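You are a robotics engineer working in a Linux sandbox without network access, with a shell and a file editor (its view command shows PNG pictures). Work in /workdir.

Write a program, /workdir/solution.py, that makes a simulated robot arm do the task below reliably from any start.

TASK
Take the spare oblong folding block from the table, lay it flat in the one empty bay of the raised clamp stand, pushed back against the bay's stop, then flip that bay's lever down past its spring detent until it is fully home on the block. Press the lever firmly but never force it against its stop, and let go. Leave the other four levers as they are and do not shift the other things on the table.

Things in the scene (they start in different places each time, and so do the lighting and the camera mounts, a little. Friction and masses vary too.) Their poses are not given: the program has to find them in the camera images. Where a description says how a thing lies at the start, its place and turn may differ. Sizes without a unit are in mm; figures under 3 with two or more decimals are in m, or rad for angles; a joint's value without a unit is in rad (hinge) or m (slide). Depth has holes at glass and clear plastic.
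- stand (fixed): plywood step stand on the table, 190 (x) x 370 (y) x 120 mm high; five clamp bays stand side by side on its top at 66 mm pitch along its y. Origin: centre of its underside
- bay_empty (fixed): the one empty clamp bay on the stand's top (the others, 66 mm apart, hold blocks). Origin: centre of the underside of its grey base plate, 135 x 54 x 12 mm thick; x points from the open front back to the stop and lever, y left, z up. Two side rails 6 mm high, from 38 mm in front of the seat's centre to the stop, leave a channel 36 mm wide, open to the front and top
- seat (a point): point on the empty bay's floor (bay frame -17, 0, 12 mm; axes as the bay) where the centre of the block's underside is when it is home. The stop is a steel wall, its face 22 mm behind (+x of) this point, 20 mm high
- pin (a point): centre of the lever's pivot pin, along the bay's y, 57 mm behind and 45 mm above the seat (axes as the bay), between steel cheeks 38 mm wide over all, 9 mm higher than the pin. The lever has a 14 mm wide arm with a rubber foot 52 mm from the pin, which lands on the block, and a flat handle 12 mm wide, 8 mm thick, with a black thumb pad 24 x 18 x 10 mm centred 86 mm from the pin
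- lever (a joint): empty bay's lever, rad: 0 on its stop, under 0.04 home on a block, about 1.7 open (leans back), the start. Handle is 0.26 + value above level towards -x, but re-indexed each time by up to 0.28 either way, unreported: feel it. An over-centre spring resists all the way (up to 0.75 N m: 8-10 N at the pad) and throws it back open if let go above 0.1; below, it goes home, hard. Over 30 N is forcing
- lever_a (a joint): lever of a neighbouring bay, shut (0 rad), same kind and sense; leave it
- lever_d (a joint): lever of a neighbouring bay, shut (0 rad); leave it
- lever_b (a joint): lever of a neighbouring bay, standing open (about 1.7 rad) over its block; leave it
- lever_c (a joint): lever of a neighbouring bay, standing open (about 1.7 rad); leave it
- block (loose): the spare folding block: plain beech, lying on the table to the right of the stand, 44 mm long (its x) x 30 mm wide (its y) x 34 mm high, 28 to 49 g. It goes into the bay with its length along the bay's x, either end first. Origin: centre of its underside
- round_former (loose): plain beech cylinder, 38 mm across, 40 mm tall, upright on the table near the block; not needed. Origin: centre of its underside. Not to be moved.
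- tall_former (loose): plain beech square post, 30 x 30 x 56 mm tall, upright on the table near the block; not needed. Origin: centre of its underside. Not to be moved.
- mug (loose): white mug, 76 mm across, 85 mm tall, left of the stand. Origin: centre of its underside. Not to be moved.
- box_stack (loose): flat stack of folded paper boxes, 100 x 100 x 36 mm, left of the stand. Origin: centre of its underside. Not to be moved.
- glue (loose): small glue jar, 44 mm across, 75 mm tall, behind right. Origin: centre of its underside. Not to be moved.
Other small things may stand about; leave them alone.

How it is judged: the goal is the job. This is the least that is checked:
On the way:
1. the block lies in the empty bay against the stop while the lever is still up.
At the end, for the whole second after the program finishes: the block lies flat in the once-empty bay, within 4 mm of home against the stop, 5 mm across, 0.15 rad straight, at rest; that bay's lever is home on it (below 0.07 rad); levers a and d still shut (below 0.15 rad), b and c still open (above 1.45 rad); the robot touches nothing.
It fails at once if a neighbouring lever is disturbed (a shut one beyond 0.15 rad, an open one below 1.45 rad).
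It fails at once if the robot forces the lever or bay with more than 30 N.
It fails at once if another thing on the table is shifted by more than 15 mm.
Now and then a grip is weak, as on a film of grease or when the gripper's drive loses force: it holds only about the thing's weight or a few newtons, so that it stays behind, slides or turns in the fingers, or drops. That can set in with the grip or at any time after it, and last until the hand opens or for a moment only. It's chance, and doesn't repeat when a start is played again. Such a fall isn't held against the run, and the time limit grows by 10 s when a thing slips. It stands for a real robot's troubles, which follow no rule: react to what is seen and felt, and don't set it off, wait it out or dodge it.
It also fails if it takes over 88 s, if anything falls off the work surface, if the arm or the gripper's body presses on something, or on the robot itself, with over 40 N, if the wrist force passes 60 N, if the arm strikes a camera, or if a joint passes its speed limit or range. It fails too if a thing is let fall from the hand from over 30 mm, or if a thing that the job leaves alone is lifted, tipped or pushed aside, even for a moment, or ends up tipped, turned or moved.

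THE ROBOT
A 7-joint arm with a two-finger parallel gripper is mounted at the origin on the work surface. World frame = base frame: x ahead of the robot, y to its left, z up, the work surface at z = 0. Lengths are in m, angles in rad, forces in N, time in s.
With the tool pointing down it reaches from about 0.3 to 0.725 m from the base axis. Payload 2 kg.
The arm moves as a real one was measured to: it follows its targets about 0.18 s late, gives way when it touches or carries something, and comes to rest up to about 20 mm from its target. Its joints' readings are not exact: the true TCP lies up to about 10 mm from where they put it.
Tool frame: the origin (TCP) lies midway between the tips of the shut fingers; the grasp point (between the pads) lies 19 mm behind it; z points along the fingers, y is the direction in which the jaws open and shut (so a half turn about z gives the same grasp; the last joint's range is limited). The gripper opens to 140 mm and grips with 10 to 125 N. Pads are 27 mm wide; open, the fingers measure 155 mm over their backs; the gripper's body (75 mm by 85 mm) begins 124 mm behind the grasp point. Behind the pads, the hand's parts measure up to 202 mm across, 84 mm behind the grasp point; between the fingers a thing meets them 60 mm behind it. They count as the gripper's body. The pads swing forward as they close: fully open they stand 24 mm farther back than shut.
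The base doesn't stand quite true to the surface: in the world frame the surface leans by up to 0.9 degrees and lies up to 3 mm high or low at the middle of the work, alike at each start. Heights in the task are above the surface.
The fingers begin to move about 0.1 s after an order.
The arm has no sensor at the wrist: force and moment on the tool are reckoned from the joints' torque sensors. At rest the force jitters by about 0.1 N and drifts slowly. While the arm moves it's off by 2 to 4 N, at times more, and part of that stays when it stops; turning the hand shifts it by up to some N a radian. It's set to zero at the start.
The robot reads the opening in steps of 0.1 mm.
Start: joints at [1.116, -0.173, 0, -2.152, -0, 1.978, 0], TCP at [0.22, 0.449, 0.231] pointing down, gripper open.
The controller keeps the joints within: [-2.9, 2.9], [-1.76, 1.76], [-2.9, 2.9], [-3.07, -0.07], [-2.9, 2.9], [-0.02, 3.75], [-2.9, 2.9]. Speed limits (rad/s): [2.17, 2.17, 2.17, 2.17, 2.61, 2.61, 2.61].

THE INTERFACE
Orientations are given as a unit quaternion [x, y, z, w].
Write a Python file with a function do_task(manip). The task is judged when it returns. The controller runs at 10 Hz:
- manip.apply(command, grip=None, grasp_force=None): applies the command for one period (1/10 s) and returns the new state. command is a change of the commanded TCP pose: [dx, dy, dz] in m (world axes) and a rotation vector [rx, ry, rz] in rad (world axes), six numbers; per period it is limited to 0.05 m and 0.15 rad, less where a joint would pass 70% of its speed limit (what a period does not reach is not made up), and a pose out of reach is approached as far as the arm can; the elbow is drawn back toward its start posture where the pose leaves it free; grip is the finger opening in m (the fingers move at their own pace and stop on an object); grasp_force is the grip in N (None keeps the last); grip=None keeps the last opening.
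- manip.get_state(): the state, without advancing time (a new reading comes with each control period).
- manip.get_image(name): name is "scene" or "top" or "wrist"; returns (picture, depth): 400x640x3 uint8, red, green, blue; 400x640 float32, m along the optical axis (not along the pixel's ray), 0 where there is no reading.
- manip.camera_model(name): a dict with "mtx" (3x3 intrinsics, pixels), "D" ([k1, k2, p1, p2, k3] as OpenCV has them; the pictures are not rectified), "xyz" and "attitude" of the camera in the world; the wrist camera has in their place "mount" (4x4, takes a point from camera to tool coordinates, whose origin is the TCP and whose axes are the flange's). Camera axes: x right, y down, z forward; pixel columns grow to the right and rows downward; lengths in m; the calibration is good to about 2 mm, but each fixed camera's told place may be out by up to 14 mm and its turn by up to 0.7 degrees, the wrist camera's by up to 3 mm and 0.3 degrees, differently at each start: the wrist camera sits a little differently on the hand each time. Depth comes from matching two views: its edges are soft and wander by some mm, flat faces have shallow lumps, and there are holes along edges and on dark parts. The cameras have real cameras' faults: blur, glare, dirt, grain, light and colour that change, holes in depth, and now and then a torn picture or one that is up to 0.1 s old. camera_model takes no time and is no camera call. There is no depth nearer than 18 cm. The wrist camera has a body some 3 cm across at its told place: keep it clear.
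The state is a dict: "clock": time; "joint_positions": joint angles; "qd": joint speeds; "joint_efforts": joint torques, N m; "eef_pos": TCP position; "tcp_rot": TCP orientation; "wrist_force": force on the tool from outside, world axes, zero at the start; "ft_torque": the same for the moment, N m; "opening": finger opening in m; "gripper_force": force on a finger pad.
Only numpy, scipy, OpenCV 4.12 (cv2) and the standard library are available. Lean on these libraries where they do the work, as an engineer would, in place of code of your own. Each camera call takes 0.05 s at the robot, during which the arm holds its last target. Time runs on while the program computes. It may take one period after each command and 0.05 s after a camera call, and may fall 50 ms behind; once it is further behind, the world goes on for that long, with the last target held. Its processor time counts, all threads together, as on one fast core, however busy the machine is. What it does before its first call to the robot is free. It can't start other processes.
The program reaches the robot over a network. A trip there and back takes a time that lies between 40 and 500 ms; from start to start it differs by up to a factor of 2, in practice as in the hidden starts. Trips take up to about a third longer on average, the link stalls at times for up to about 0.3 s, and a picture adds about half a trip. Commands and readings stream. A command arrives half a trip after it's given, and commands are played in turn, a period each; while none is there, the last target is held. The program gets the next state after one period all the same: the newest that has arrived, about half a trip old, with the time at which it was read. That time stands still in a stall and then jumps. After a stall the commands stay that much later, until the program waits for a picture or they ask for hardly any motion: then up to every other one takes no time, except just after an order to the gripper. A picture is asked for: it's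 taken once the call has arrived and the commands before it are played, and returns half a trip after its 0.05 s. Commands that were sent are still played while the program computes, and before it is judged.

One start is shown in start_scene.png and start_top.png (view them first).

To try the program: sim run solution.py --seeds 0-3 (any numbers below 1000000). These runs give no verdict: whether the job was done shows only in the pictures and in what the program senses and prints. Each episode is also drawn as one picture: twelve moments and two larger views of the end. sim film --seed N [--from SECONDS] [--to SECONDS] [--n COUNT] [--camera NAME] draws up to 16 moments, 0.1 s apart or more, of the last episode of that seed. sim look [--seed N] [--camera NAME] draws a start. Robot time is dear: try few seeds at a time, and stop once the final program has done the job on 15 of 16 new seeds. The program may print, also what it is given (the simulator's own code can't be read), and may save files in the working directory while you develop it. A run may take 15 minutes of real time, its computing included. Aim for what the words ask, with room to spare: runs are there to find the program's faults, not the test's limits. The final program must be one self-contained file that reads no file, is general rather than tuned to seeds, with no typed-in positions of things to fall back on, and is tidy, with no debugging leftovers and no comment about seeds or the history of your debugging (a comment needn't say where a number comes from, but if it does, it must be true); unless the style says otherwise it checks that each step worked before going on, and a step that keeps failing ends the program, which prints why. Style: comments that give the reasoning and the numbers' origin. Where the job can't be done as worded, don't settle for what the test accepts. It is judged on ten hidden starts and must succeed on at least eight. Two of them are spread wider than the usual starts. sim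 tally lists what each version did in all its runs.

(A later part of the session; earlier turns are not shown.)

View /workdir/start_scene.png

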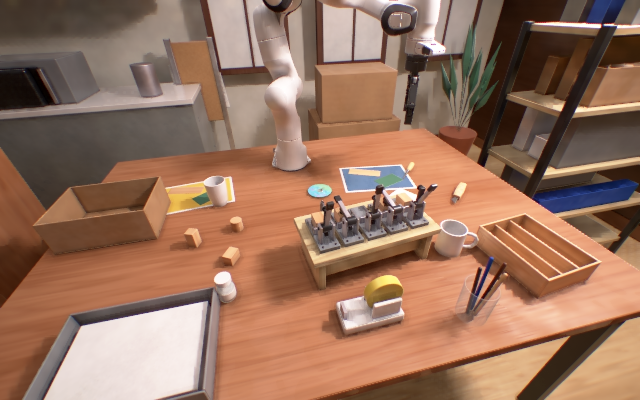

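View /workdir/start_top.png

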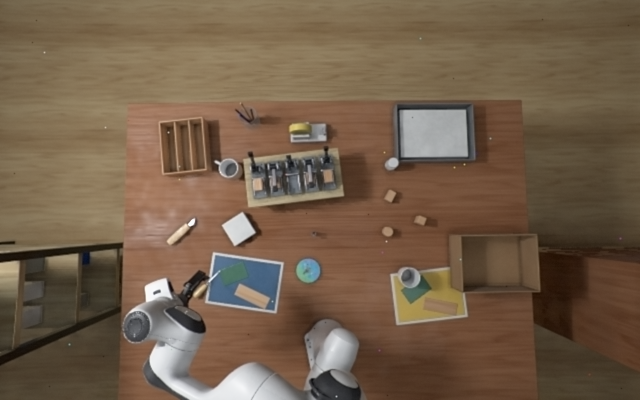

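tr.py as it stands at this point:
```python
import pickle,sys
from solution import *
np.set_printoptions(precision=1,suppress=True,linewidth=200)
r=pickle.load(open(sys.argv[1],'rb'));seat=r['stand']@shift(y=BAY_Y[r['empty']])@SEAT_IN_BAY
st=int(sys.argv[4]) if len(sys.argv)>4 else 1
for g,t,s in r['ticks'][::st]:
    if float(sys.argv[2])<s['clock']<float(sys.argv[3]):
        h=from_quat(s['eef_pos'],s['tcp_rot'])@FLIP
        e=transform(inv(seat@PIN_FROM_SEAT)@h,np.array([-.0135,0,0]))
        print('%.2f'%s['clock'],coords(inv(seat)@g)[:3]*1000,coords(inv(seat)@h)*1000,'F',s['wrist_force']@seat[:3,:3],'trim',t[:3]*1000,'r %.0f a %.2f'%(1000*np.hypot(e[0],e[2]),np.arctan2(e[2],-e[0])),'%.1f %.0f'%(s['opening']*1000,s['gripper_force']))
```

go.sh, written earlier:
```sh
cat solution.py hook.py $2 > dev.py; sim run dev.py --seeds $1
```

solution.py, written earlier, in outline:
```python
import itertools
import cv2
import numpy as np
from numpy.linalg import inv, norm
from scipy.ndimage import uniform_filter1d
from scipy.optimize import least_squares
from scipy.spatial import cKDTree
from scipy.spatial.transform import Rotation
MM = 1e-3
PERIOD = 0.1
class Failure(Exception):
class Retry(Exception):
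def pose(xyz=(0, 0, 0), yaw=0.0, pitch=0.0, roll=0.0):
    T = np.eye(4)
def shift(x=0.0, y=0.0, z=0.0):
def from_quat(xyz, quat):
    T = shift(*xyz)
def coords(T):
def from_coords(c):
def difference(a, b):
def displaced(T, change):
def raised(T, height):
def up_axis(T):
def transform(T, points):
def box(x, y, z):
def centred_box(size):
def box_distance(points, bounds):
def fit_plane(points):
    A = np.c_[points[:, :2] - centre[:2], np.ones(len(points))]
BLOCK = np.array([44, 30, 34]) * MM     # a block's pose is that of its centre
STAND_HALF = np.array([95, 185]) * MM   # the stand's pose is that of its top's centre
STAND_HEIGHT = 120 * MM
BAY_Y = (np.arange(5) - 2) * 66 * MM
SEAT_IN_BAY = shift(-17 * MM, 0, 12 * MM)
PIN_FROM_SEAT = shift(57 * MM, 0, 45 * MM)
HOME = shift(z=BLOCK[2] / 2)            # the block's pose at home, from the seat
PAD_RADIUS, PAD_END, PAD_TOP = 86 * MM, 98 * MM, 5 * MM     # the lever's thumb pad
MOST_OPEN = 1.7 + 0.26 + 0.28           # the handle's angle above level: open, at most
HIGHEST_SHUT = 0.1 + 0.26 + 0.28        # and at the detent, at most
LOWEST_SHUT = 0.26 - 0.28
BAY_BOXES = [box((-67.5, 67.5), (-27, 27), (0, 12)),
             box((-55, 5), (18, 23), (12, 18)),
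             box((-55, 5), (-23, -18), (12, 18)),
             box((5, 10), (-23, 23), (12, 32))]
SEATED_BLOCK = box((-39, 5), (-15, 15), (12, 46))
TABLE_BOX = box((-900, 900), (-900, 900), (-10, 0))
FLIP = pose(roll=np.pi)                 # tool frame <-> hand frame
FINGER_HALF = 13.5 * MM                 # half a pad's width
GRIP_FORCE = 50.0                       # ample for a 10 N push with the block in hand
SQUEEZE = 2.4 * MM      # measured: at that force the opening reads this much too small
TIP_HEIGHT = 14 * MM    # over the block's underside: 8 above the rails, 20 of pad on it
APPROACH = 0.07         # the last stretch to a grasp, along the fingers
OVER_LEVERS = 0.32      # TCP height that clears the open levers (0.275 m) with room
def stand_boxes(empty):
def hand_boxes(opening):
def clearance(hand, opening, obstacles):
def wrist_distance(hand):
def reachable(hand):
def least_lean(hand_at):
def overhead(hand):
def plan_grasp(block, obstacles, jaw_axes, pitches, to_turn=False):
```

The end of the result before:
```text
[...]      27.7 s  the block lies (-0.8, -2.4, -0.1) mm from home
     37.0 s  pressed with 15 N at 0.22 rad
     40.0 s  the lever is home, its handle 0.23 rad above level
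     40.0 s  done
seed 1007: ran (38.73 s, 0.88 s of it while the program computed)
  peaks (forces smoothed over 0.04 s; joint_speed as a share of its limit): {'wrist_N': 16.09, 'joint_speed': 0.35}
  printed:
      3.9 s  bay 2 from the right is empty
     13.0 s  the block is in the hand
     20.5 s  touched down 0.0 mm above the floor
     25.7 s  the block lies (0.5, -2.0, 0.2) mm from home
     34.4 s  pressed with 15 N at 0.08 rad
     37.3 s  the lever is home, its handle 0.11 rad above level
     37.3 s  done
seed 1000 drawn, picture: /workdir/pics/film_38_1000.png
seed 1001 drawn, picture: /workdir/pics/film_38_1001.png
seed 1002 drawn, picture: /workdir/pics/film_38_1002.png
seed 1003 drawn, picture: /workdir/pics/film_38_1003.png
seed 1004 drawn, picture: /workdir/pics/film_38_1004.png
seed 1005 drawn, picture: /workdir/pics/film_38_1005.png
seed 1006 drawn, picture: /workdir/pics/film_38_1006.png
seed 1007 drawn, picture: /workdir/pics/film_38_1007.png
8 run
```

```bash
cd /workdir; sim run solution.py --seeds 1008-1015 | grep -v drawn; python3 - <<'E'
import cv2,glob,numpy as np
W=[];T=[]
for s in range(1000,1016):
    im=cv2.imread(sorted(glob.glob('pics/film_*_%d.png'%s))[-1])
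    w=im[690:1090,:600].copy();cv2.putText(w,str(s),(5,25),0,.8,(0,255,255),2);W.append(cv2.resize(w,None,fx=.8,fy=.8,interpolation=cv2.INTER_AREA))
    T.append(cv2.resize(im[775:1050,680:1150],None,fx=1,fy=1))
for n,I in (('a.png',W),('b.png',T)): cv2.imwrite(n,np.vstack([np.hstack(I[i:i+4]) for i in range(0,16,4)]))
E
```

View /workdir/a.png

View /workdir/b.png

```text
seed 1008: ran (37.44 s, 0.99 s of it while the program computed)
  peaks (forces smoothed over 0.04 s; joint_speed as a share of its limit): {'wrist_N': 16.83, 'joint_speed': 0.3}
  printed:
      3.4 s  bay 1 from the right is empty
     12.0 s  the block is in the hand
     18.5 s  touched down -0.4 mm above the floor
     23.4 s  the block lies (-1.3, 0.0, 0.0) mm from home
     33.3 s  pressed with 16 N at 0.34 rad
     36.0 s  the lever is home, its handle 0.41 rad above level
     36.0 s  done
seed 1009: ran (38.9 s, 0.92 s of it while the program computed)
  peaks (forces smoothed over 0.04 s; joint_speed as a share of its limit): {'wrist_N': 15.28, 'joint_speed': 0.53}
  printed:
      3.9 s  bay 1 from the right is empty
     13.3 s  the block is in the hand
     20.8 s  touched down 0.0 mm above the floor
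     25.6 s  the block lies (-0.6, -0.5, 0.2) mm from home
     34.5 s  pressed with 15 N at 0.17 rad
     37.5 s  the lever is home, its handle 0.20 rad above level
     37.5 s  done
seed 1010: ran (41.41 s, 0.97 s of it while the program computed)
  peaks (forces smoothed over 0.04 s; joint_speed as a share of its limit): {'wrist_N': 16.98, 'joint_speed': 0.45}
  printed:
      4.5 s  bay 2 from the right is empty
     14.0 s  the block is in the hand
     21.5 s  touched down -0.1 mm above the floor
     27.0 s  the block lies (-0.2, -2.0, -0.1) mm from home
     36.9 s  pressed with 15 N at 0.50 rad
     40.0 s  the lever is home, its handle 0.52 rad above level
     40.0 s  done
seed 1011: ran (40.29 s, 0.9 s of it while the program computed)
  peaks (forces smoothed over 0.04 s; joint_speed as a share of its limit): {'wrist_N': 17.03, 'joint_speed': 0.49}
  printed:
      3.5 s  bay 3 from the right is empty
     12.9 s  the block is in the hand
     20.8 s  touched down -0.0 mm above the floor
     26.7 s  the block lies (-0.2, -1.9, 0.1) mm from home
     36.1 s  pressed with 15 N at 0.54 rad
     38.9 s  the lever is home, its handle 0.59 rad above level
     38.9 s  done
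seed 1012: ran (38.24 s, 0.79 s of it while the program computed)
  peaks (forces smoothed over 0.04 s; joint_speed as a share of its limit): {'wrist_N': 14.65, 'joint_speed': 0.5}
  printed:
      3.8 s  bay 5 from the right is empty
     13.3 s  the block is in the hand
     23.1 s  touched down -0.2 mm above the floor
     28.6 s  the block lies (0.5, 1.7, -0.2) mm from home
     36.8 s  stopped: the hand met more resistance than it should
seed 1013: ran (39.48 s, 0.98 s of it while the program computed)
  peaks (forces smoothed over 0.04 s; joint_speed as a share of its limit): {'wrist_N': 14.77, 'joint_speed': 0.46}
  printed:
      3.9 s  bay 1 from the right is empty
     13.5 s  the block is in the hand
     20.3 s  touched down -0.6 mm above the floor
     25.3 s  the block lies (-1.1, -0.3, 0.2) mm from home
     35.2 s  pressed with 15 N at 0.35 rad
     38.1 s  the lever is home, its handle 0.42 rad above level
     38.1 s  done
seed 1014: ran (40.56 s, 0.97 s of it while the program computed)
  peaks (forces smoothed over 0.04 s; joint_speed as a share of its limit): {'wrist_N': 14.28, 'joint_speed': 0.48}
  printed:
      4.4 s  bay 1 from the right is empty
     13.8 s  the block is in the hand
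     20.9 s  touched down 0.2 mm above the floor
     25.7 s  the block lies (-1.1, -3.2, -0.0) mm from home
     35.8 s  pressed with 15 N at 0.48 rad
     39.1 s  the lever is home, its handle 0.54 rad above level
     39.1 s  done
seed 1015: ran (39.88 s, 0.94 s of it while the program computed)
  peaks (forces smoothed over 0.04 s; joint_speed as a share of its limit): {'wrist_N': 17.64, 'joint_speed': 0.42}
  printed:
      4.0 s  bay 5 from the right is empty
     13.2 s  the block is in the hand
     20.9 s  touched down 0.3 mm above the floor
     26.1 s  the block lies (-1.6, -0.3, 0.1) mm from home
     35.5 s  pressed with 15 N at 0.32 rad
     38.5 s  the lever is home, its handle 0.36 rad above level
     38.5 s  done
8 run
```

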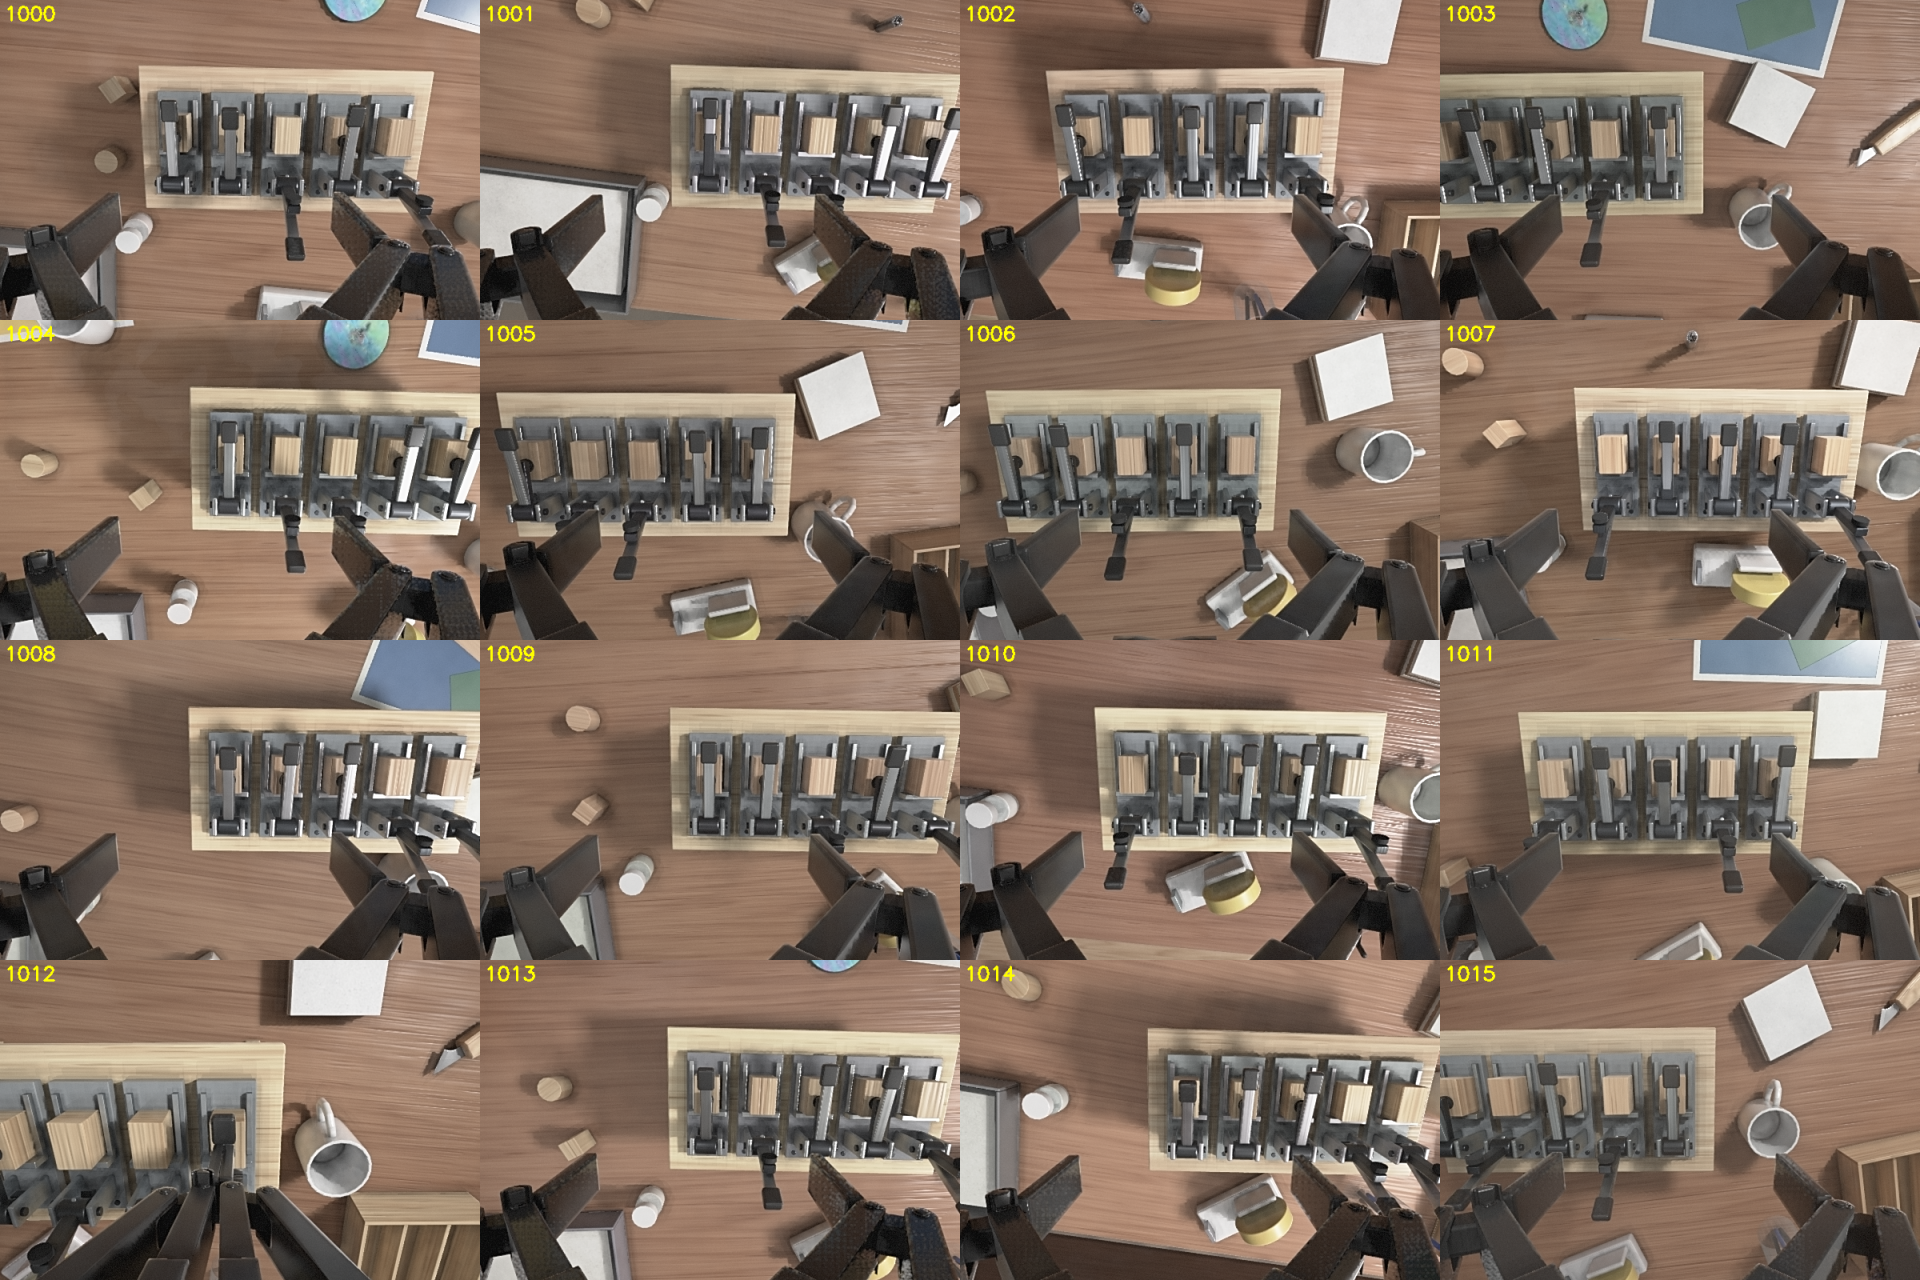

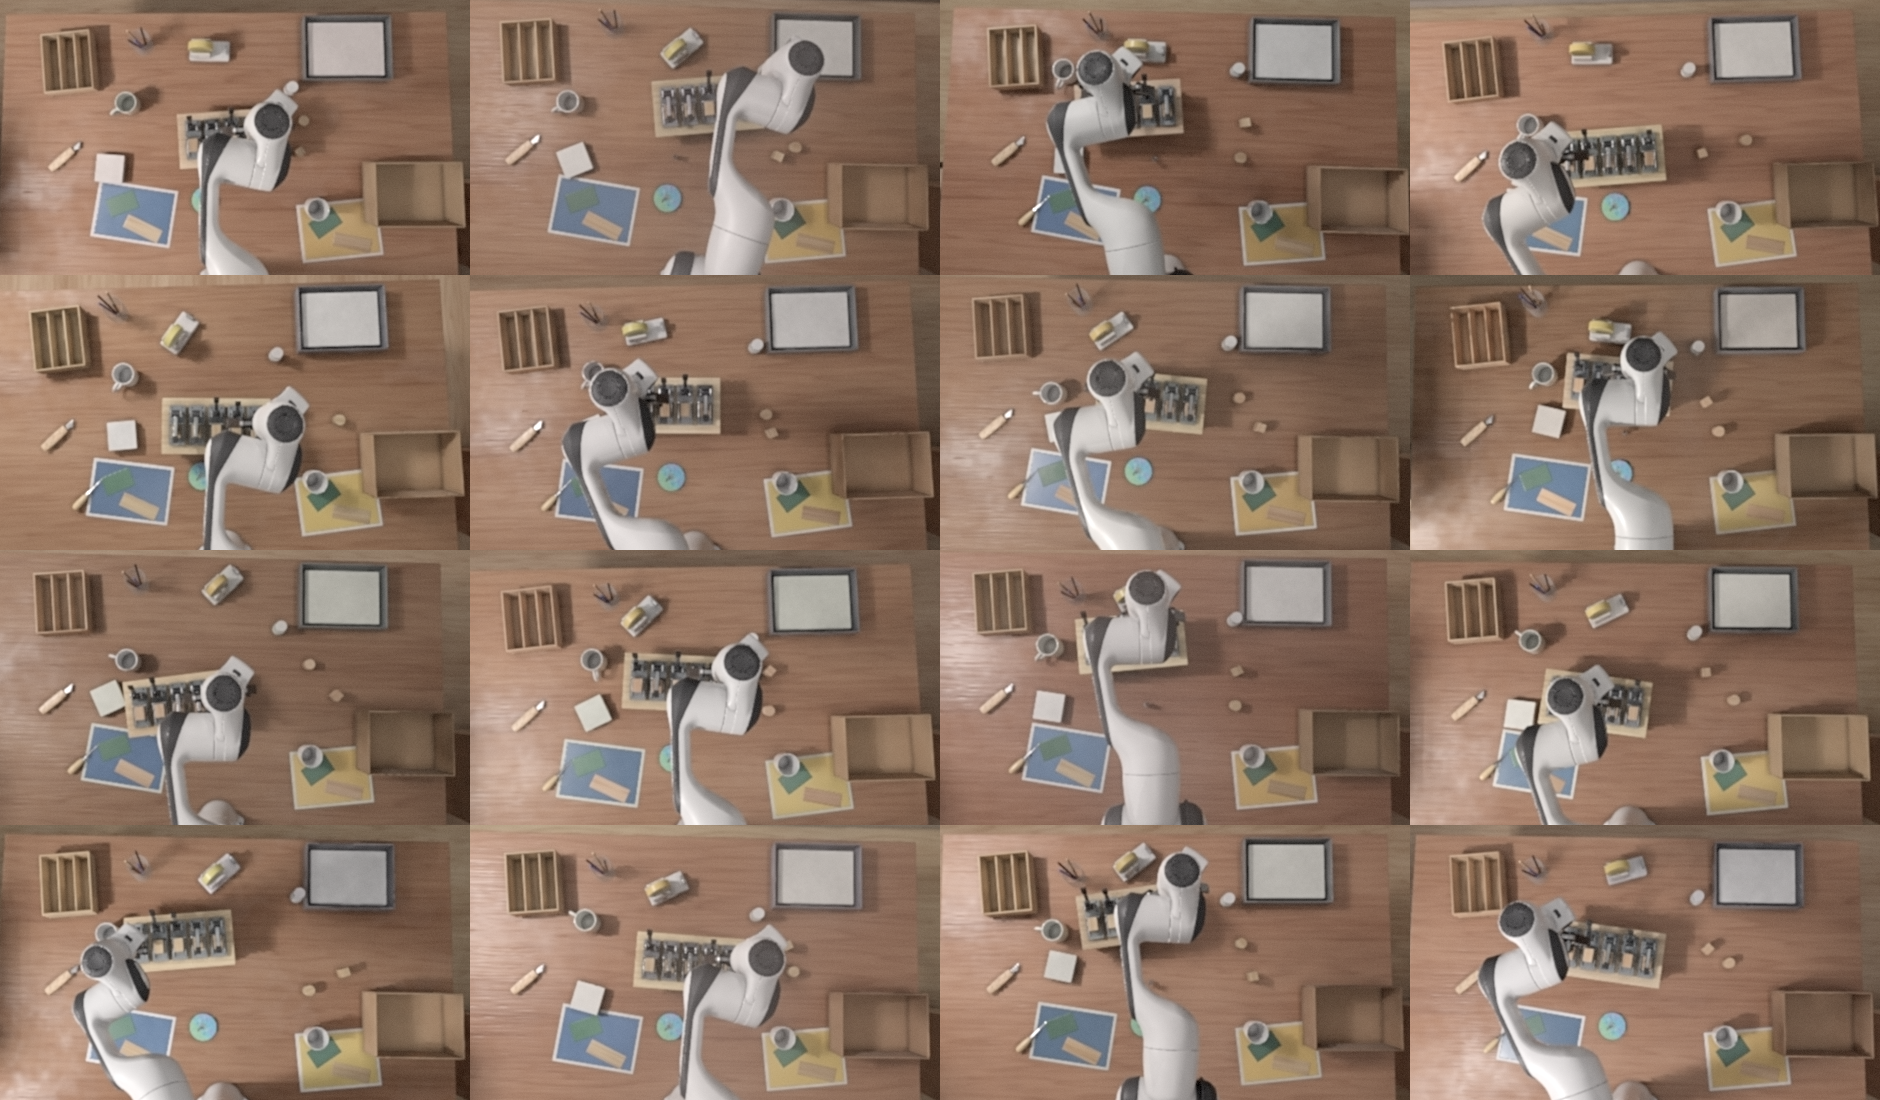

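```bash
cd /workdir; bash go.sh 1012 | grep -v ' fit '; f=$(ls -t d/r_* | head -1); python3 tr.py $f 28.5 42 2; python3 - <<'E'
import pickle
from solution import *
for f in ('d/r_652_115.pkl','d/r_652_109.pkl'):
  r=pickle.load(open(f,'rb'));rays=pixel_rays(r['model'])
  for i in (0,1,3):
    d,cam,hand,s=r['views'][i];v=View(d,r['model'],rays,cam);P=v.points(r['stand'])[v.valid]
    P=P[(P[:,0]<-.11)&(P[:,0]>-.3)&(abs(P[:,1])<.25)&(P[:,2]>-.1)&(P[:,2]<.1)]
    print(f,i,len(P),len(P) and np.round(np.percentile(P+[0,0,.12],[50,95,100],axis=0)*1000).tolist())
E
```

```text
seed 1012: ran (43.03 s, 0.92 s of it while the program computed)
  peaks (forces smoothed over 0.04 s; joint_speed as a share of its limit): {'wrist_N': 15.11, 'joint_speed': 0.5}
  printed:
      3.8 s  bay 5 from the right is empty
     13.4 s  the block is in the hand
          hold [-0.5  0.   4.3  0.   2.8  0. ] [-0.3  0.   4.   0.  -2.9  0. ]
     23.5 s  touched down -7.0 mm above the floor
     28.9 s  the block lies (0.1, 1.3, -0.2) mm from home
     38.6 s  pressed with 15 N at 0.20 rad
     41.6 s  the lever is home, its handle 0.26 rad above level
     41.6 s  done
    d/r_579_151.pkl mount y 11.881116076941867
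seed 1012 drawn, picture: /workdir/pics/film_47_1012.png
1 run
28.67 [ 23.5  -0.4 178.1] [ 26.5  -0.8 174.6 -12.7   0.2   0.1] F [-1.2  2.6 -1.3] trim [-0.8  0.3  0.4] r 137 a 1.24 140.0 0
29.22 [ 31.4  -0.3 178. ] [ 26.6  -0.8 174.6 -12.7   0.1   0.1] F [-1.5  2.8 -1.3] trim [-0.6  0.2  0.3] r 137 a 1.24 136.0 0
29.42 [ 60.3  -0.3 177.4] [ 27.6  -1.1 175.1 -12.7  -1.3   0.4] F [-1.4  3.3 -1.3] trim [-0.4  0.2  0.2] r 137 a 1.25 86.4 0
29.62 [ 99.6  -0.2 176.6] [ 36.8  -1.4 176.4 -13.1 -11.4   3. ] F [-1.4  1.1 -1.1] trim [-0.3  0.1  0.1] r 135 a 1.32 36.4 0
29.82 [124.2  -0.1 176.1] [ 68.   -1.  176.6 -14.  -60.5   8.2] F [-0.8  3.  -0.5] trim [-0.2  0.1  0.1] r 131 a 1.55 0.0 0
30.02 [129.5  -0.1 176. ] [ 101.3   -0.5  173.   -14.3 -108.8    7. ] F [ 0.2  2.1 -0.2] trim [-0.2  0.1  0.1] r 130 a 1.81 0.0 0
30.22 [129.5  -0.1 175. ] [ 117.6    0.7  170.   -14.2 -128.5    5.5] F [ 0.4  2.4 -0.7] trim [-0.1  0.1  0.1] r 132 a 1.94 0.0 0
30.42 [129.3  -0.1 166.1] [ 121.3    1.6  170.9  -14.2 -133.9    6.5] F [-1.2  2.7 -0.6] trim [-0.1  0.   0. ] r 134 a 1.96 0.0 0
30.62 [129.   -0.  147.6] [ 122.6    2.1  170.3  -14.1 -136.2    7.3] F [-1.4  1.9  0.2] trim [-0.1  0.   0. ] r 134 a 1.97 0.0 0
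30.82 [128.7  -0.  130.6] [ 126.9    3.9  159.8  -13.1 -141.6    9.2] F [ 0.1  0.7 -0.5] trim [-0.1  0.   0. ] r 126 a 2.03 0.0 0
31.02 [128.5  -0.  124. ] [ 128.6    4.3  139.   -11.  -140.6    8. ] F [ 0.   2.1 -0.9] trim [-0.  0.  0.] r 109 a 2.13 0.0 0
31.22 [128.5  -0.  123.5] [ 128.     4.   124.5   -9.5 -137.2    6.2] F [ 1.   2.1 -0.7] trim [-0.  0.  0.] r 97 a 2.21 0.0 0
31.42 [128.5  -0.  123.5] [ 127.7    3.9  121.1   -9.2 -136.3    5.9] F [ 0.6  2.2 -0.4] trim [-0.  0.  0.] r 94 a 2.23 0.0 0
31.62 [128.5  -0.  123.5] [ 127.9    3.9  121.2   -9.2 -136.9    6.1] F [ 0.5  2.4 -0.6] trim [ 0.4 -1.7  1.1] r 94 a 2.23 0.0 0
31.82 [128.5  -0.  123.5] [ 129.2    3.5  121.6   -8.9 -140.6    5.1] F [-0.4  2.3 -0.3] trim [ 0.7 -3.4  2.1] r 95 a 2.24 0.0 0
32.02 [128.5  -0.  123.5] [ 131.3    2.4  121.6   -8.1 -146.6    2.8] F [ 0.1  2.4 -0.9] trim [ 0.3 -4.8  2.9] r 96 a 2.26 0.0 0
32.22 [123.6  -0.  122.8] [ 132.4    1.3  121.5   -5.4 -151.     0.5] F [-0.8  2.3 -1.3] trim [-0.3 -5.5  3.3] r 97 a 2.27 0.0 0
32.42 [114.7  -0.  121.4] [ 131.4    0.2  122.1   -2.4 -153.6   -0.6] F [ 0.1  2.5 -1.5] trim [-0.3 -5.5  3.3] r 97 a 2.25 0.0 0
32.62 [106.3  -0.  124.3] [ 125.9   -1.6  121.1   -1.1 -153.8   -0.7] F [ 0.1  2.1 -1.9] trim [-0.3 -5.5  3.3] r 93 a 2.22 0.0 0
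32.82 [ 97.7  -0.  127. ] [ 117.    -2.3  121.6    3.  -150.9   -1.6] F [-0.   2.5 -1.1] trim [-0.3 -5.5  3.3] r 88 a 2.13 0.0 0
33.02 [ 88.9  -0.  128.9] [ 107.9   -2.3  125.2    7.6 -148.7   -1.9] F [2.3 1.9 1.1] trim [-0.3 -5.5  3.3] r 87 a 2.02 0.0 0
33.22 [ 80.  -0. 130.] [ 101.4   -2.4  127.9   11.7 -152.5   -1. ] F [ 1.7  2.5 -0.6] trim [-0.3 -5.5  3.3] r 87 a 1.94 0.0 1
33.42 [ 71.   -0.  130.3] [  95.5   -2.4  129.8   15.9 -157.3    0.1] F [ 2.6  3.2 -0.2] trim [-0.3 -5.4  3.3] r 86 a 1.87 0.0 1
33.62 [ 62.   -0.  129.7] [  88.4   -2.4  131.5   20.3 -160.3    0.8] F [ 3.2  2.5 -0.1] trim [-0.3 -5.4  3.3] r 86 a 1.78 0.0 1
33.82 [ 53.1  -0.  128.4] [  81.3   -2.5  132.6   16.9 -162.1    1.4] F [ 3.4  2.7 -0.6] trim [-0.4 -5.2  3.1] r 86 a 1.70 0.0 2
34.02 [ 44.5  -0.  126. ] [  74.3   -2.6  133.2    8.9 -162.9    1.5] F [5.3 3.2 0.6] trim [-0.4 -5.   2.9] r 86 a 1.62 0.0 2
34.21 [ 36.1  -0.  122.8] [  67.8   -2.7  133.3    1.4 -163.2    1.6] F [6.6 2.5 1.4] trim [-0.4 -4.7  2.6] r 86 a 1.54 0.0 2
34.42 [ 28.1  -0.  118.6] [  61.1   -2.8  132.9   -3.9 -163.5    1.8] F [6.5 1.9 2.5] trim [-0.4 -4.4  2.2] r 86 a 1.46 0.0 3
34.62 [ 20.6  -0.  113.6] [  55.8   -2.7  132.3   -5.5 -166.1    2.5] F [5.4 2.  5.8] trim [-0.4 -4.   1.8] r 86 a 1.40 0.0 3
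34.82 [ 13.7  -0.  107.9] [  50.5   -2.7  131.3   -4.9 -167.6    3.4] F [5.9 1.8 6.8] trim [-0.3 -3.6  1.3] r 86 a 1.34 0.0 4
35.02 [  7.8  -0.  101.8] [  44.5   -2.6  129.7   -3.1 -166.4    3.8] F [5.9 2.6 8.8] trim [-0.2 -3.3  0.8] r 86 a 1.27 0.0 4
35.13 [ 2.8 -0.  95.5] [  40.8   -2.6  128.5   -1.8 -164.6    3.6] F [ 5.4  2.1 10.8] trim [-0.1 -2.9  0.4] r 87 a 1.22 0.0 4
35.42 [ 0.9 -0.  92.6] [  32.    -2.5  124.9    0.8 -157.     1.5] F [ 4.3  1.4 11.7] trim [-0.  -2.7  0.1] r 87 a 1.11 0.0 5
35.62 [-2.5 -0.  87.1] [  26.6   -2.4  121.8    1.7 -150.8   -0.3] F [ 2.9  0.6 12.3] trim [ 0.2 -2.3 -0.3] r 87 a 1.04 -0.0 5
35.82 [-5.  -0.  82.2] [  20.9   -2.2  116.6    1.9 -143.8   -2.4] F [ 1.9  1.9 13.9] trim [ 0.4 -2.1 -0.6] r 85 a 0.95 -0.0 5
36.02 [-6.8 -0.  78.1] [  14.6   -2.1  111.     1.8 -135.8   -4.7] F [ 1.6  1.9 14.3] trim [ 0.4 -2.1 -0.6] r 85 a 0.86 -0.0 5
36.22 [-8.2 -0.  74.3] [   7.6   -2.   104.4    1.8 -127.4   -7.3] F [-0.3  2.1 12.9] trim [ 0.4 -2.1 -0.6] r 85 a 0.74 -0.0 4
36.42 [-9.3 -0.  71. ] [   0.3   -1.9   95.5    1.9 -118.8   -9.8] F [-1.9  0.7 10.5] trim [ 0.4 -2.1 -0.6] r 85 a 0.61 -0.0 4
36.62 [-10.2  -0.   67.6] [  -5.3   -1.6   83.5    1.5 -114.4  -10.1] F [-2.3  2.1  6.1] trim [ 0.4 -2.1 -0.6] r 84 a 0.45 -0.0 2
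36.82 [-11.   -0.   64.2] [  -7.    -1.1   69.7    0.  -120.1   -5.4] F [-0.5  0.9  0.2] trim [ 0.4 -2.1 -0.6] r 81 a 0.29 -0.0 0
37.02 [-11.6  -0.   60.8] [  -6.4   -0.2   67.7   -2.1 -135.5    2.3] F [-3.7 -0.   9.5] trim [ 0.4 -2.1 -0.6] r 80 a 0.27 0.0 6
37.22 [-12.2  -0.   56.8] [  -6.6   -0.3   68.    -3.5 -151.5    7.2] F [-2.3  1.6  6.1] trim [ 0.2 -2.1 -0.6] r 80 a 0.27 0.0 4
37.42 [-12.5  -0.   53.3] [  -6.7   -0.2   68.1   -3.4 -163.2    9. ] F [-2.3  1.5  7.7] trim [ 0.2 -2.1 -0.6] r 80 a 0.27 0.0 4
37.62 [-12.7  -0.   49.8] [  -6.7   -0.1   68.    -3.5 -167.5   10.6] F [-2.7  1.4  9.6] trim [ 0.2 -2.1 -0.6] r 80 a 0.26 0.0 5
37.82 [-12.7  -0.   47.8] [  -6.8   -0.1   68.    -3.7 -170.3   11.6] F [-3.1  1.2 11.3] trim [ 0.2 -2.1 -0.6] r 80 a 0.26 0.0 5
38.02 [-12.7   0.   46.3] [  -6.8   -0.1   67.9   -3.9 -172.5   12.3] F [-2.9  0.8 12.3] trim [ 0.2 -2.1 -0.6] r 80 a 0.26 0.0 6
38.22 [-12.7  -0.   44.3] [  -6.8   -0.1   67.9   -3.9 -173.7   12.8] F [-3.6  0.7 13.2] trim [ 0.2 -2.1 -0.6] r 80 a 0.26 0.0 6
38.42 [-12.7   0.   43.3] [  -6.8   -0.1   67.9   -4.  -175.    13.3] F [-4.2  0.8 14.3] trim [ 0.2 -2.1 -0.6] r 80 a 0.26 0.0 7
38.62 [-12.7   0.   43.3] [  -6.8   -0.1   67.9   -4.1 -176.2   13.7] F [-4.4  1.1 14.6] trim [ 0.2 -2.1 -0.6] r 80 a 0.26 0.0 7
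38.82 [-8.  -0.1 63. ] [  -6.8   -0.1   68.    -4.1 -176.6   13.9] F [-4.   1.4 12.4] trim [ 0.2 -2.1 -0.6] r 80 a 0.26 0.0 6
39.02 [-6.7 -0.1 75.3] [  -6.6    0.    68.6   -4.2 -177.7   14.4] F [-2.8  1.6  3.8] trim [ 0.2 -2.1 -0.6] r 80 a 0.27 0.0 2
39.22 [-6.4 -0.1 89.1] [  -6.4    0.1   69.3   -4.3 -178.8   14.9] F [-0.9  2.4 -0.5] trim [ 0.2 -2.1 -0.6] r 80 a 0.28 0.0 0
39.41 [ -6.1  -0.2 102.9] [  -5.     0.7   74.8   -5.1 -187.2   18.8] F [-0.9  2.9 -1.5] trim [-0.  -2.2 -0.6] r 80 a 0.35 0.0 0
39.62 [ -6.   -0.2 109.8] [  -1.9    1.5   89.5   -7.5 -200.7   24.4] F [-0.4  3.6 -1.2] trim [-0.3 -2.1 -0.5] r 83 a 0.53 0.0 0
39.82 [ -5.1  -0.2 126.5] [  -1.7    0.6  101.8   -9.7 -201.5   23.5] F [ 0.6  3.1 -1.2] trim [-0.2 -1.5 -0.4] r 90 a 0.64 0.0 0
40.02 [  1.6  -0.3 154. ] [  -1.9   -0.7  112.2  -11.8 -194.    18.3] F [-0.2  2.9 -2.4] trim [-0.2 -1.1 -0.3] r 97 a 0.73 0.0 0
40.22 [ 13.   -0.3 174.1] [  -4.1   -4.3  139.4  -17.4 -166.2    4.7] F [-1.   1.7 -0.8] trim [-0.1 -0.8 -0.2] r 118 a 0.89 0.0 0
40.42 [ 21.6  -0.4 178.1] [  -0.9   -6.4  171.   -17.4 -106.1    0.7] F [-1.5  1.7  0.9] trim [-0.1 -0.6 -0.1] r 144 a 1.05 0.0 0
40.62 [ 23.5  -0.4 178.1] [ 12.2  -7.  180.4 -16.2 -43.8  -2.8] F [-0.2  2.1  1.4] trim [-0.1 -0.4 -0.1] r 147 a 1.16 26.6 0
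40.82 [ 23.5  -0.4 178.1] [ 24.1  -4.5 172.8 -15.  -11.4  -8.2] F [0.7 3.5 1.8] trim [-0.1 -0.4 -0.1] r 136 a 1.22 76.5 0
41.01 [ 23.5  -0.4 178.1] [ 27.9  -2.7 170.5 -14.4  -4.6 -10.3] F [-1.5  2.8  1.2] trim [-0.1 -0.4 -0.1] r 132 a 1.24 124.5 0
41.22 [ 23.5  -0.4 178.1] [ 28.3  -2.5 173.4 -14.4  -5.9  -9.7] F [-1.   3.2  1. ] trim [-0.1 -0.4 -0.1] r 135 a 1.25 140.0 0
41.42 [ 23.5  -0.4 178.1] [ 28.4  -2.5 173.8 -14.4  -6.2  -9.5] F [-1.3  3.2  0.6] trim [-0.1 -0.4 -0.1] r 135 a 1.25 140.0 0
d/r_652_115.pkl 0 2587 [[-180.0, 229.0, 37.0], [-147.0, 248.0, 39.0], [-138.0, 250.0, 42.0]]
d/r_652_115.pkl 1 290 [[-242.0, -48.0, 41.0], [-134.0, -29.0, 115.0], [-110.0, -19.0, 209.0]]
d/r_652_115.pkl 3 2261 [[-160.0, 230.0, 37.0], [-146.0, 248.0, 38.0], [-142.0, 250.0, 40.0]]
d/r_652_109.pkl 0 2117 [[-183.0, 231.0, 37.0], [-148.0, 248.0, 39.0], [-140.0, 250.0, 41.0]]
d/r_652_109.pkl 1 228 [[-239.0, -46.0, 38.0], [-141.0, -29.0, 147.0], [-111.0, -22.0, 216.0]]
d/r_652_109.pkl 3 2952 [[-175.0, 231.0, 36.0], [-148.0, 248.0, 38.0], [-143.0, 250.0, 40.0]]
```

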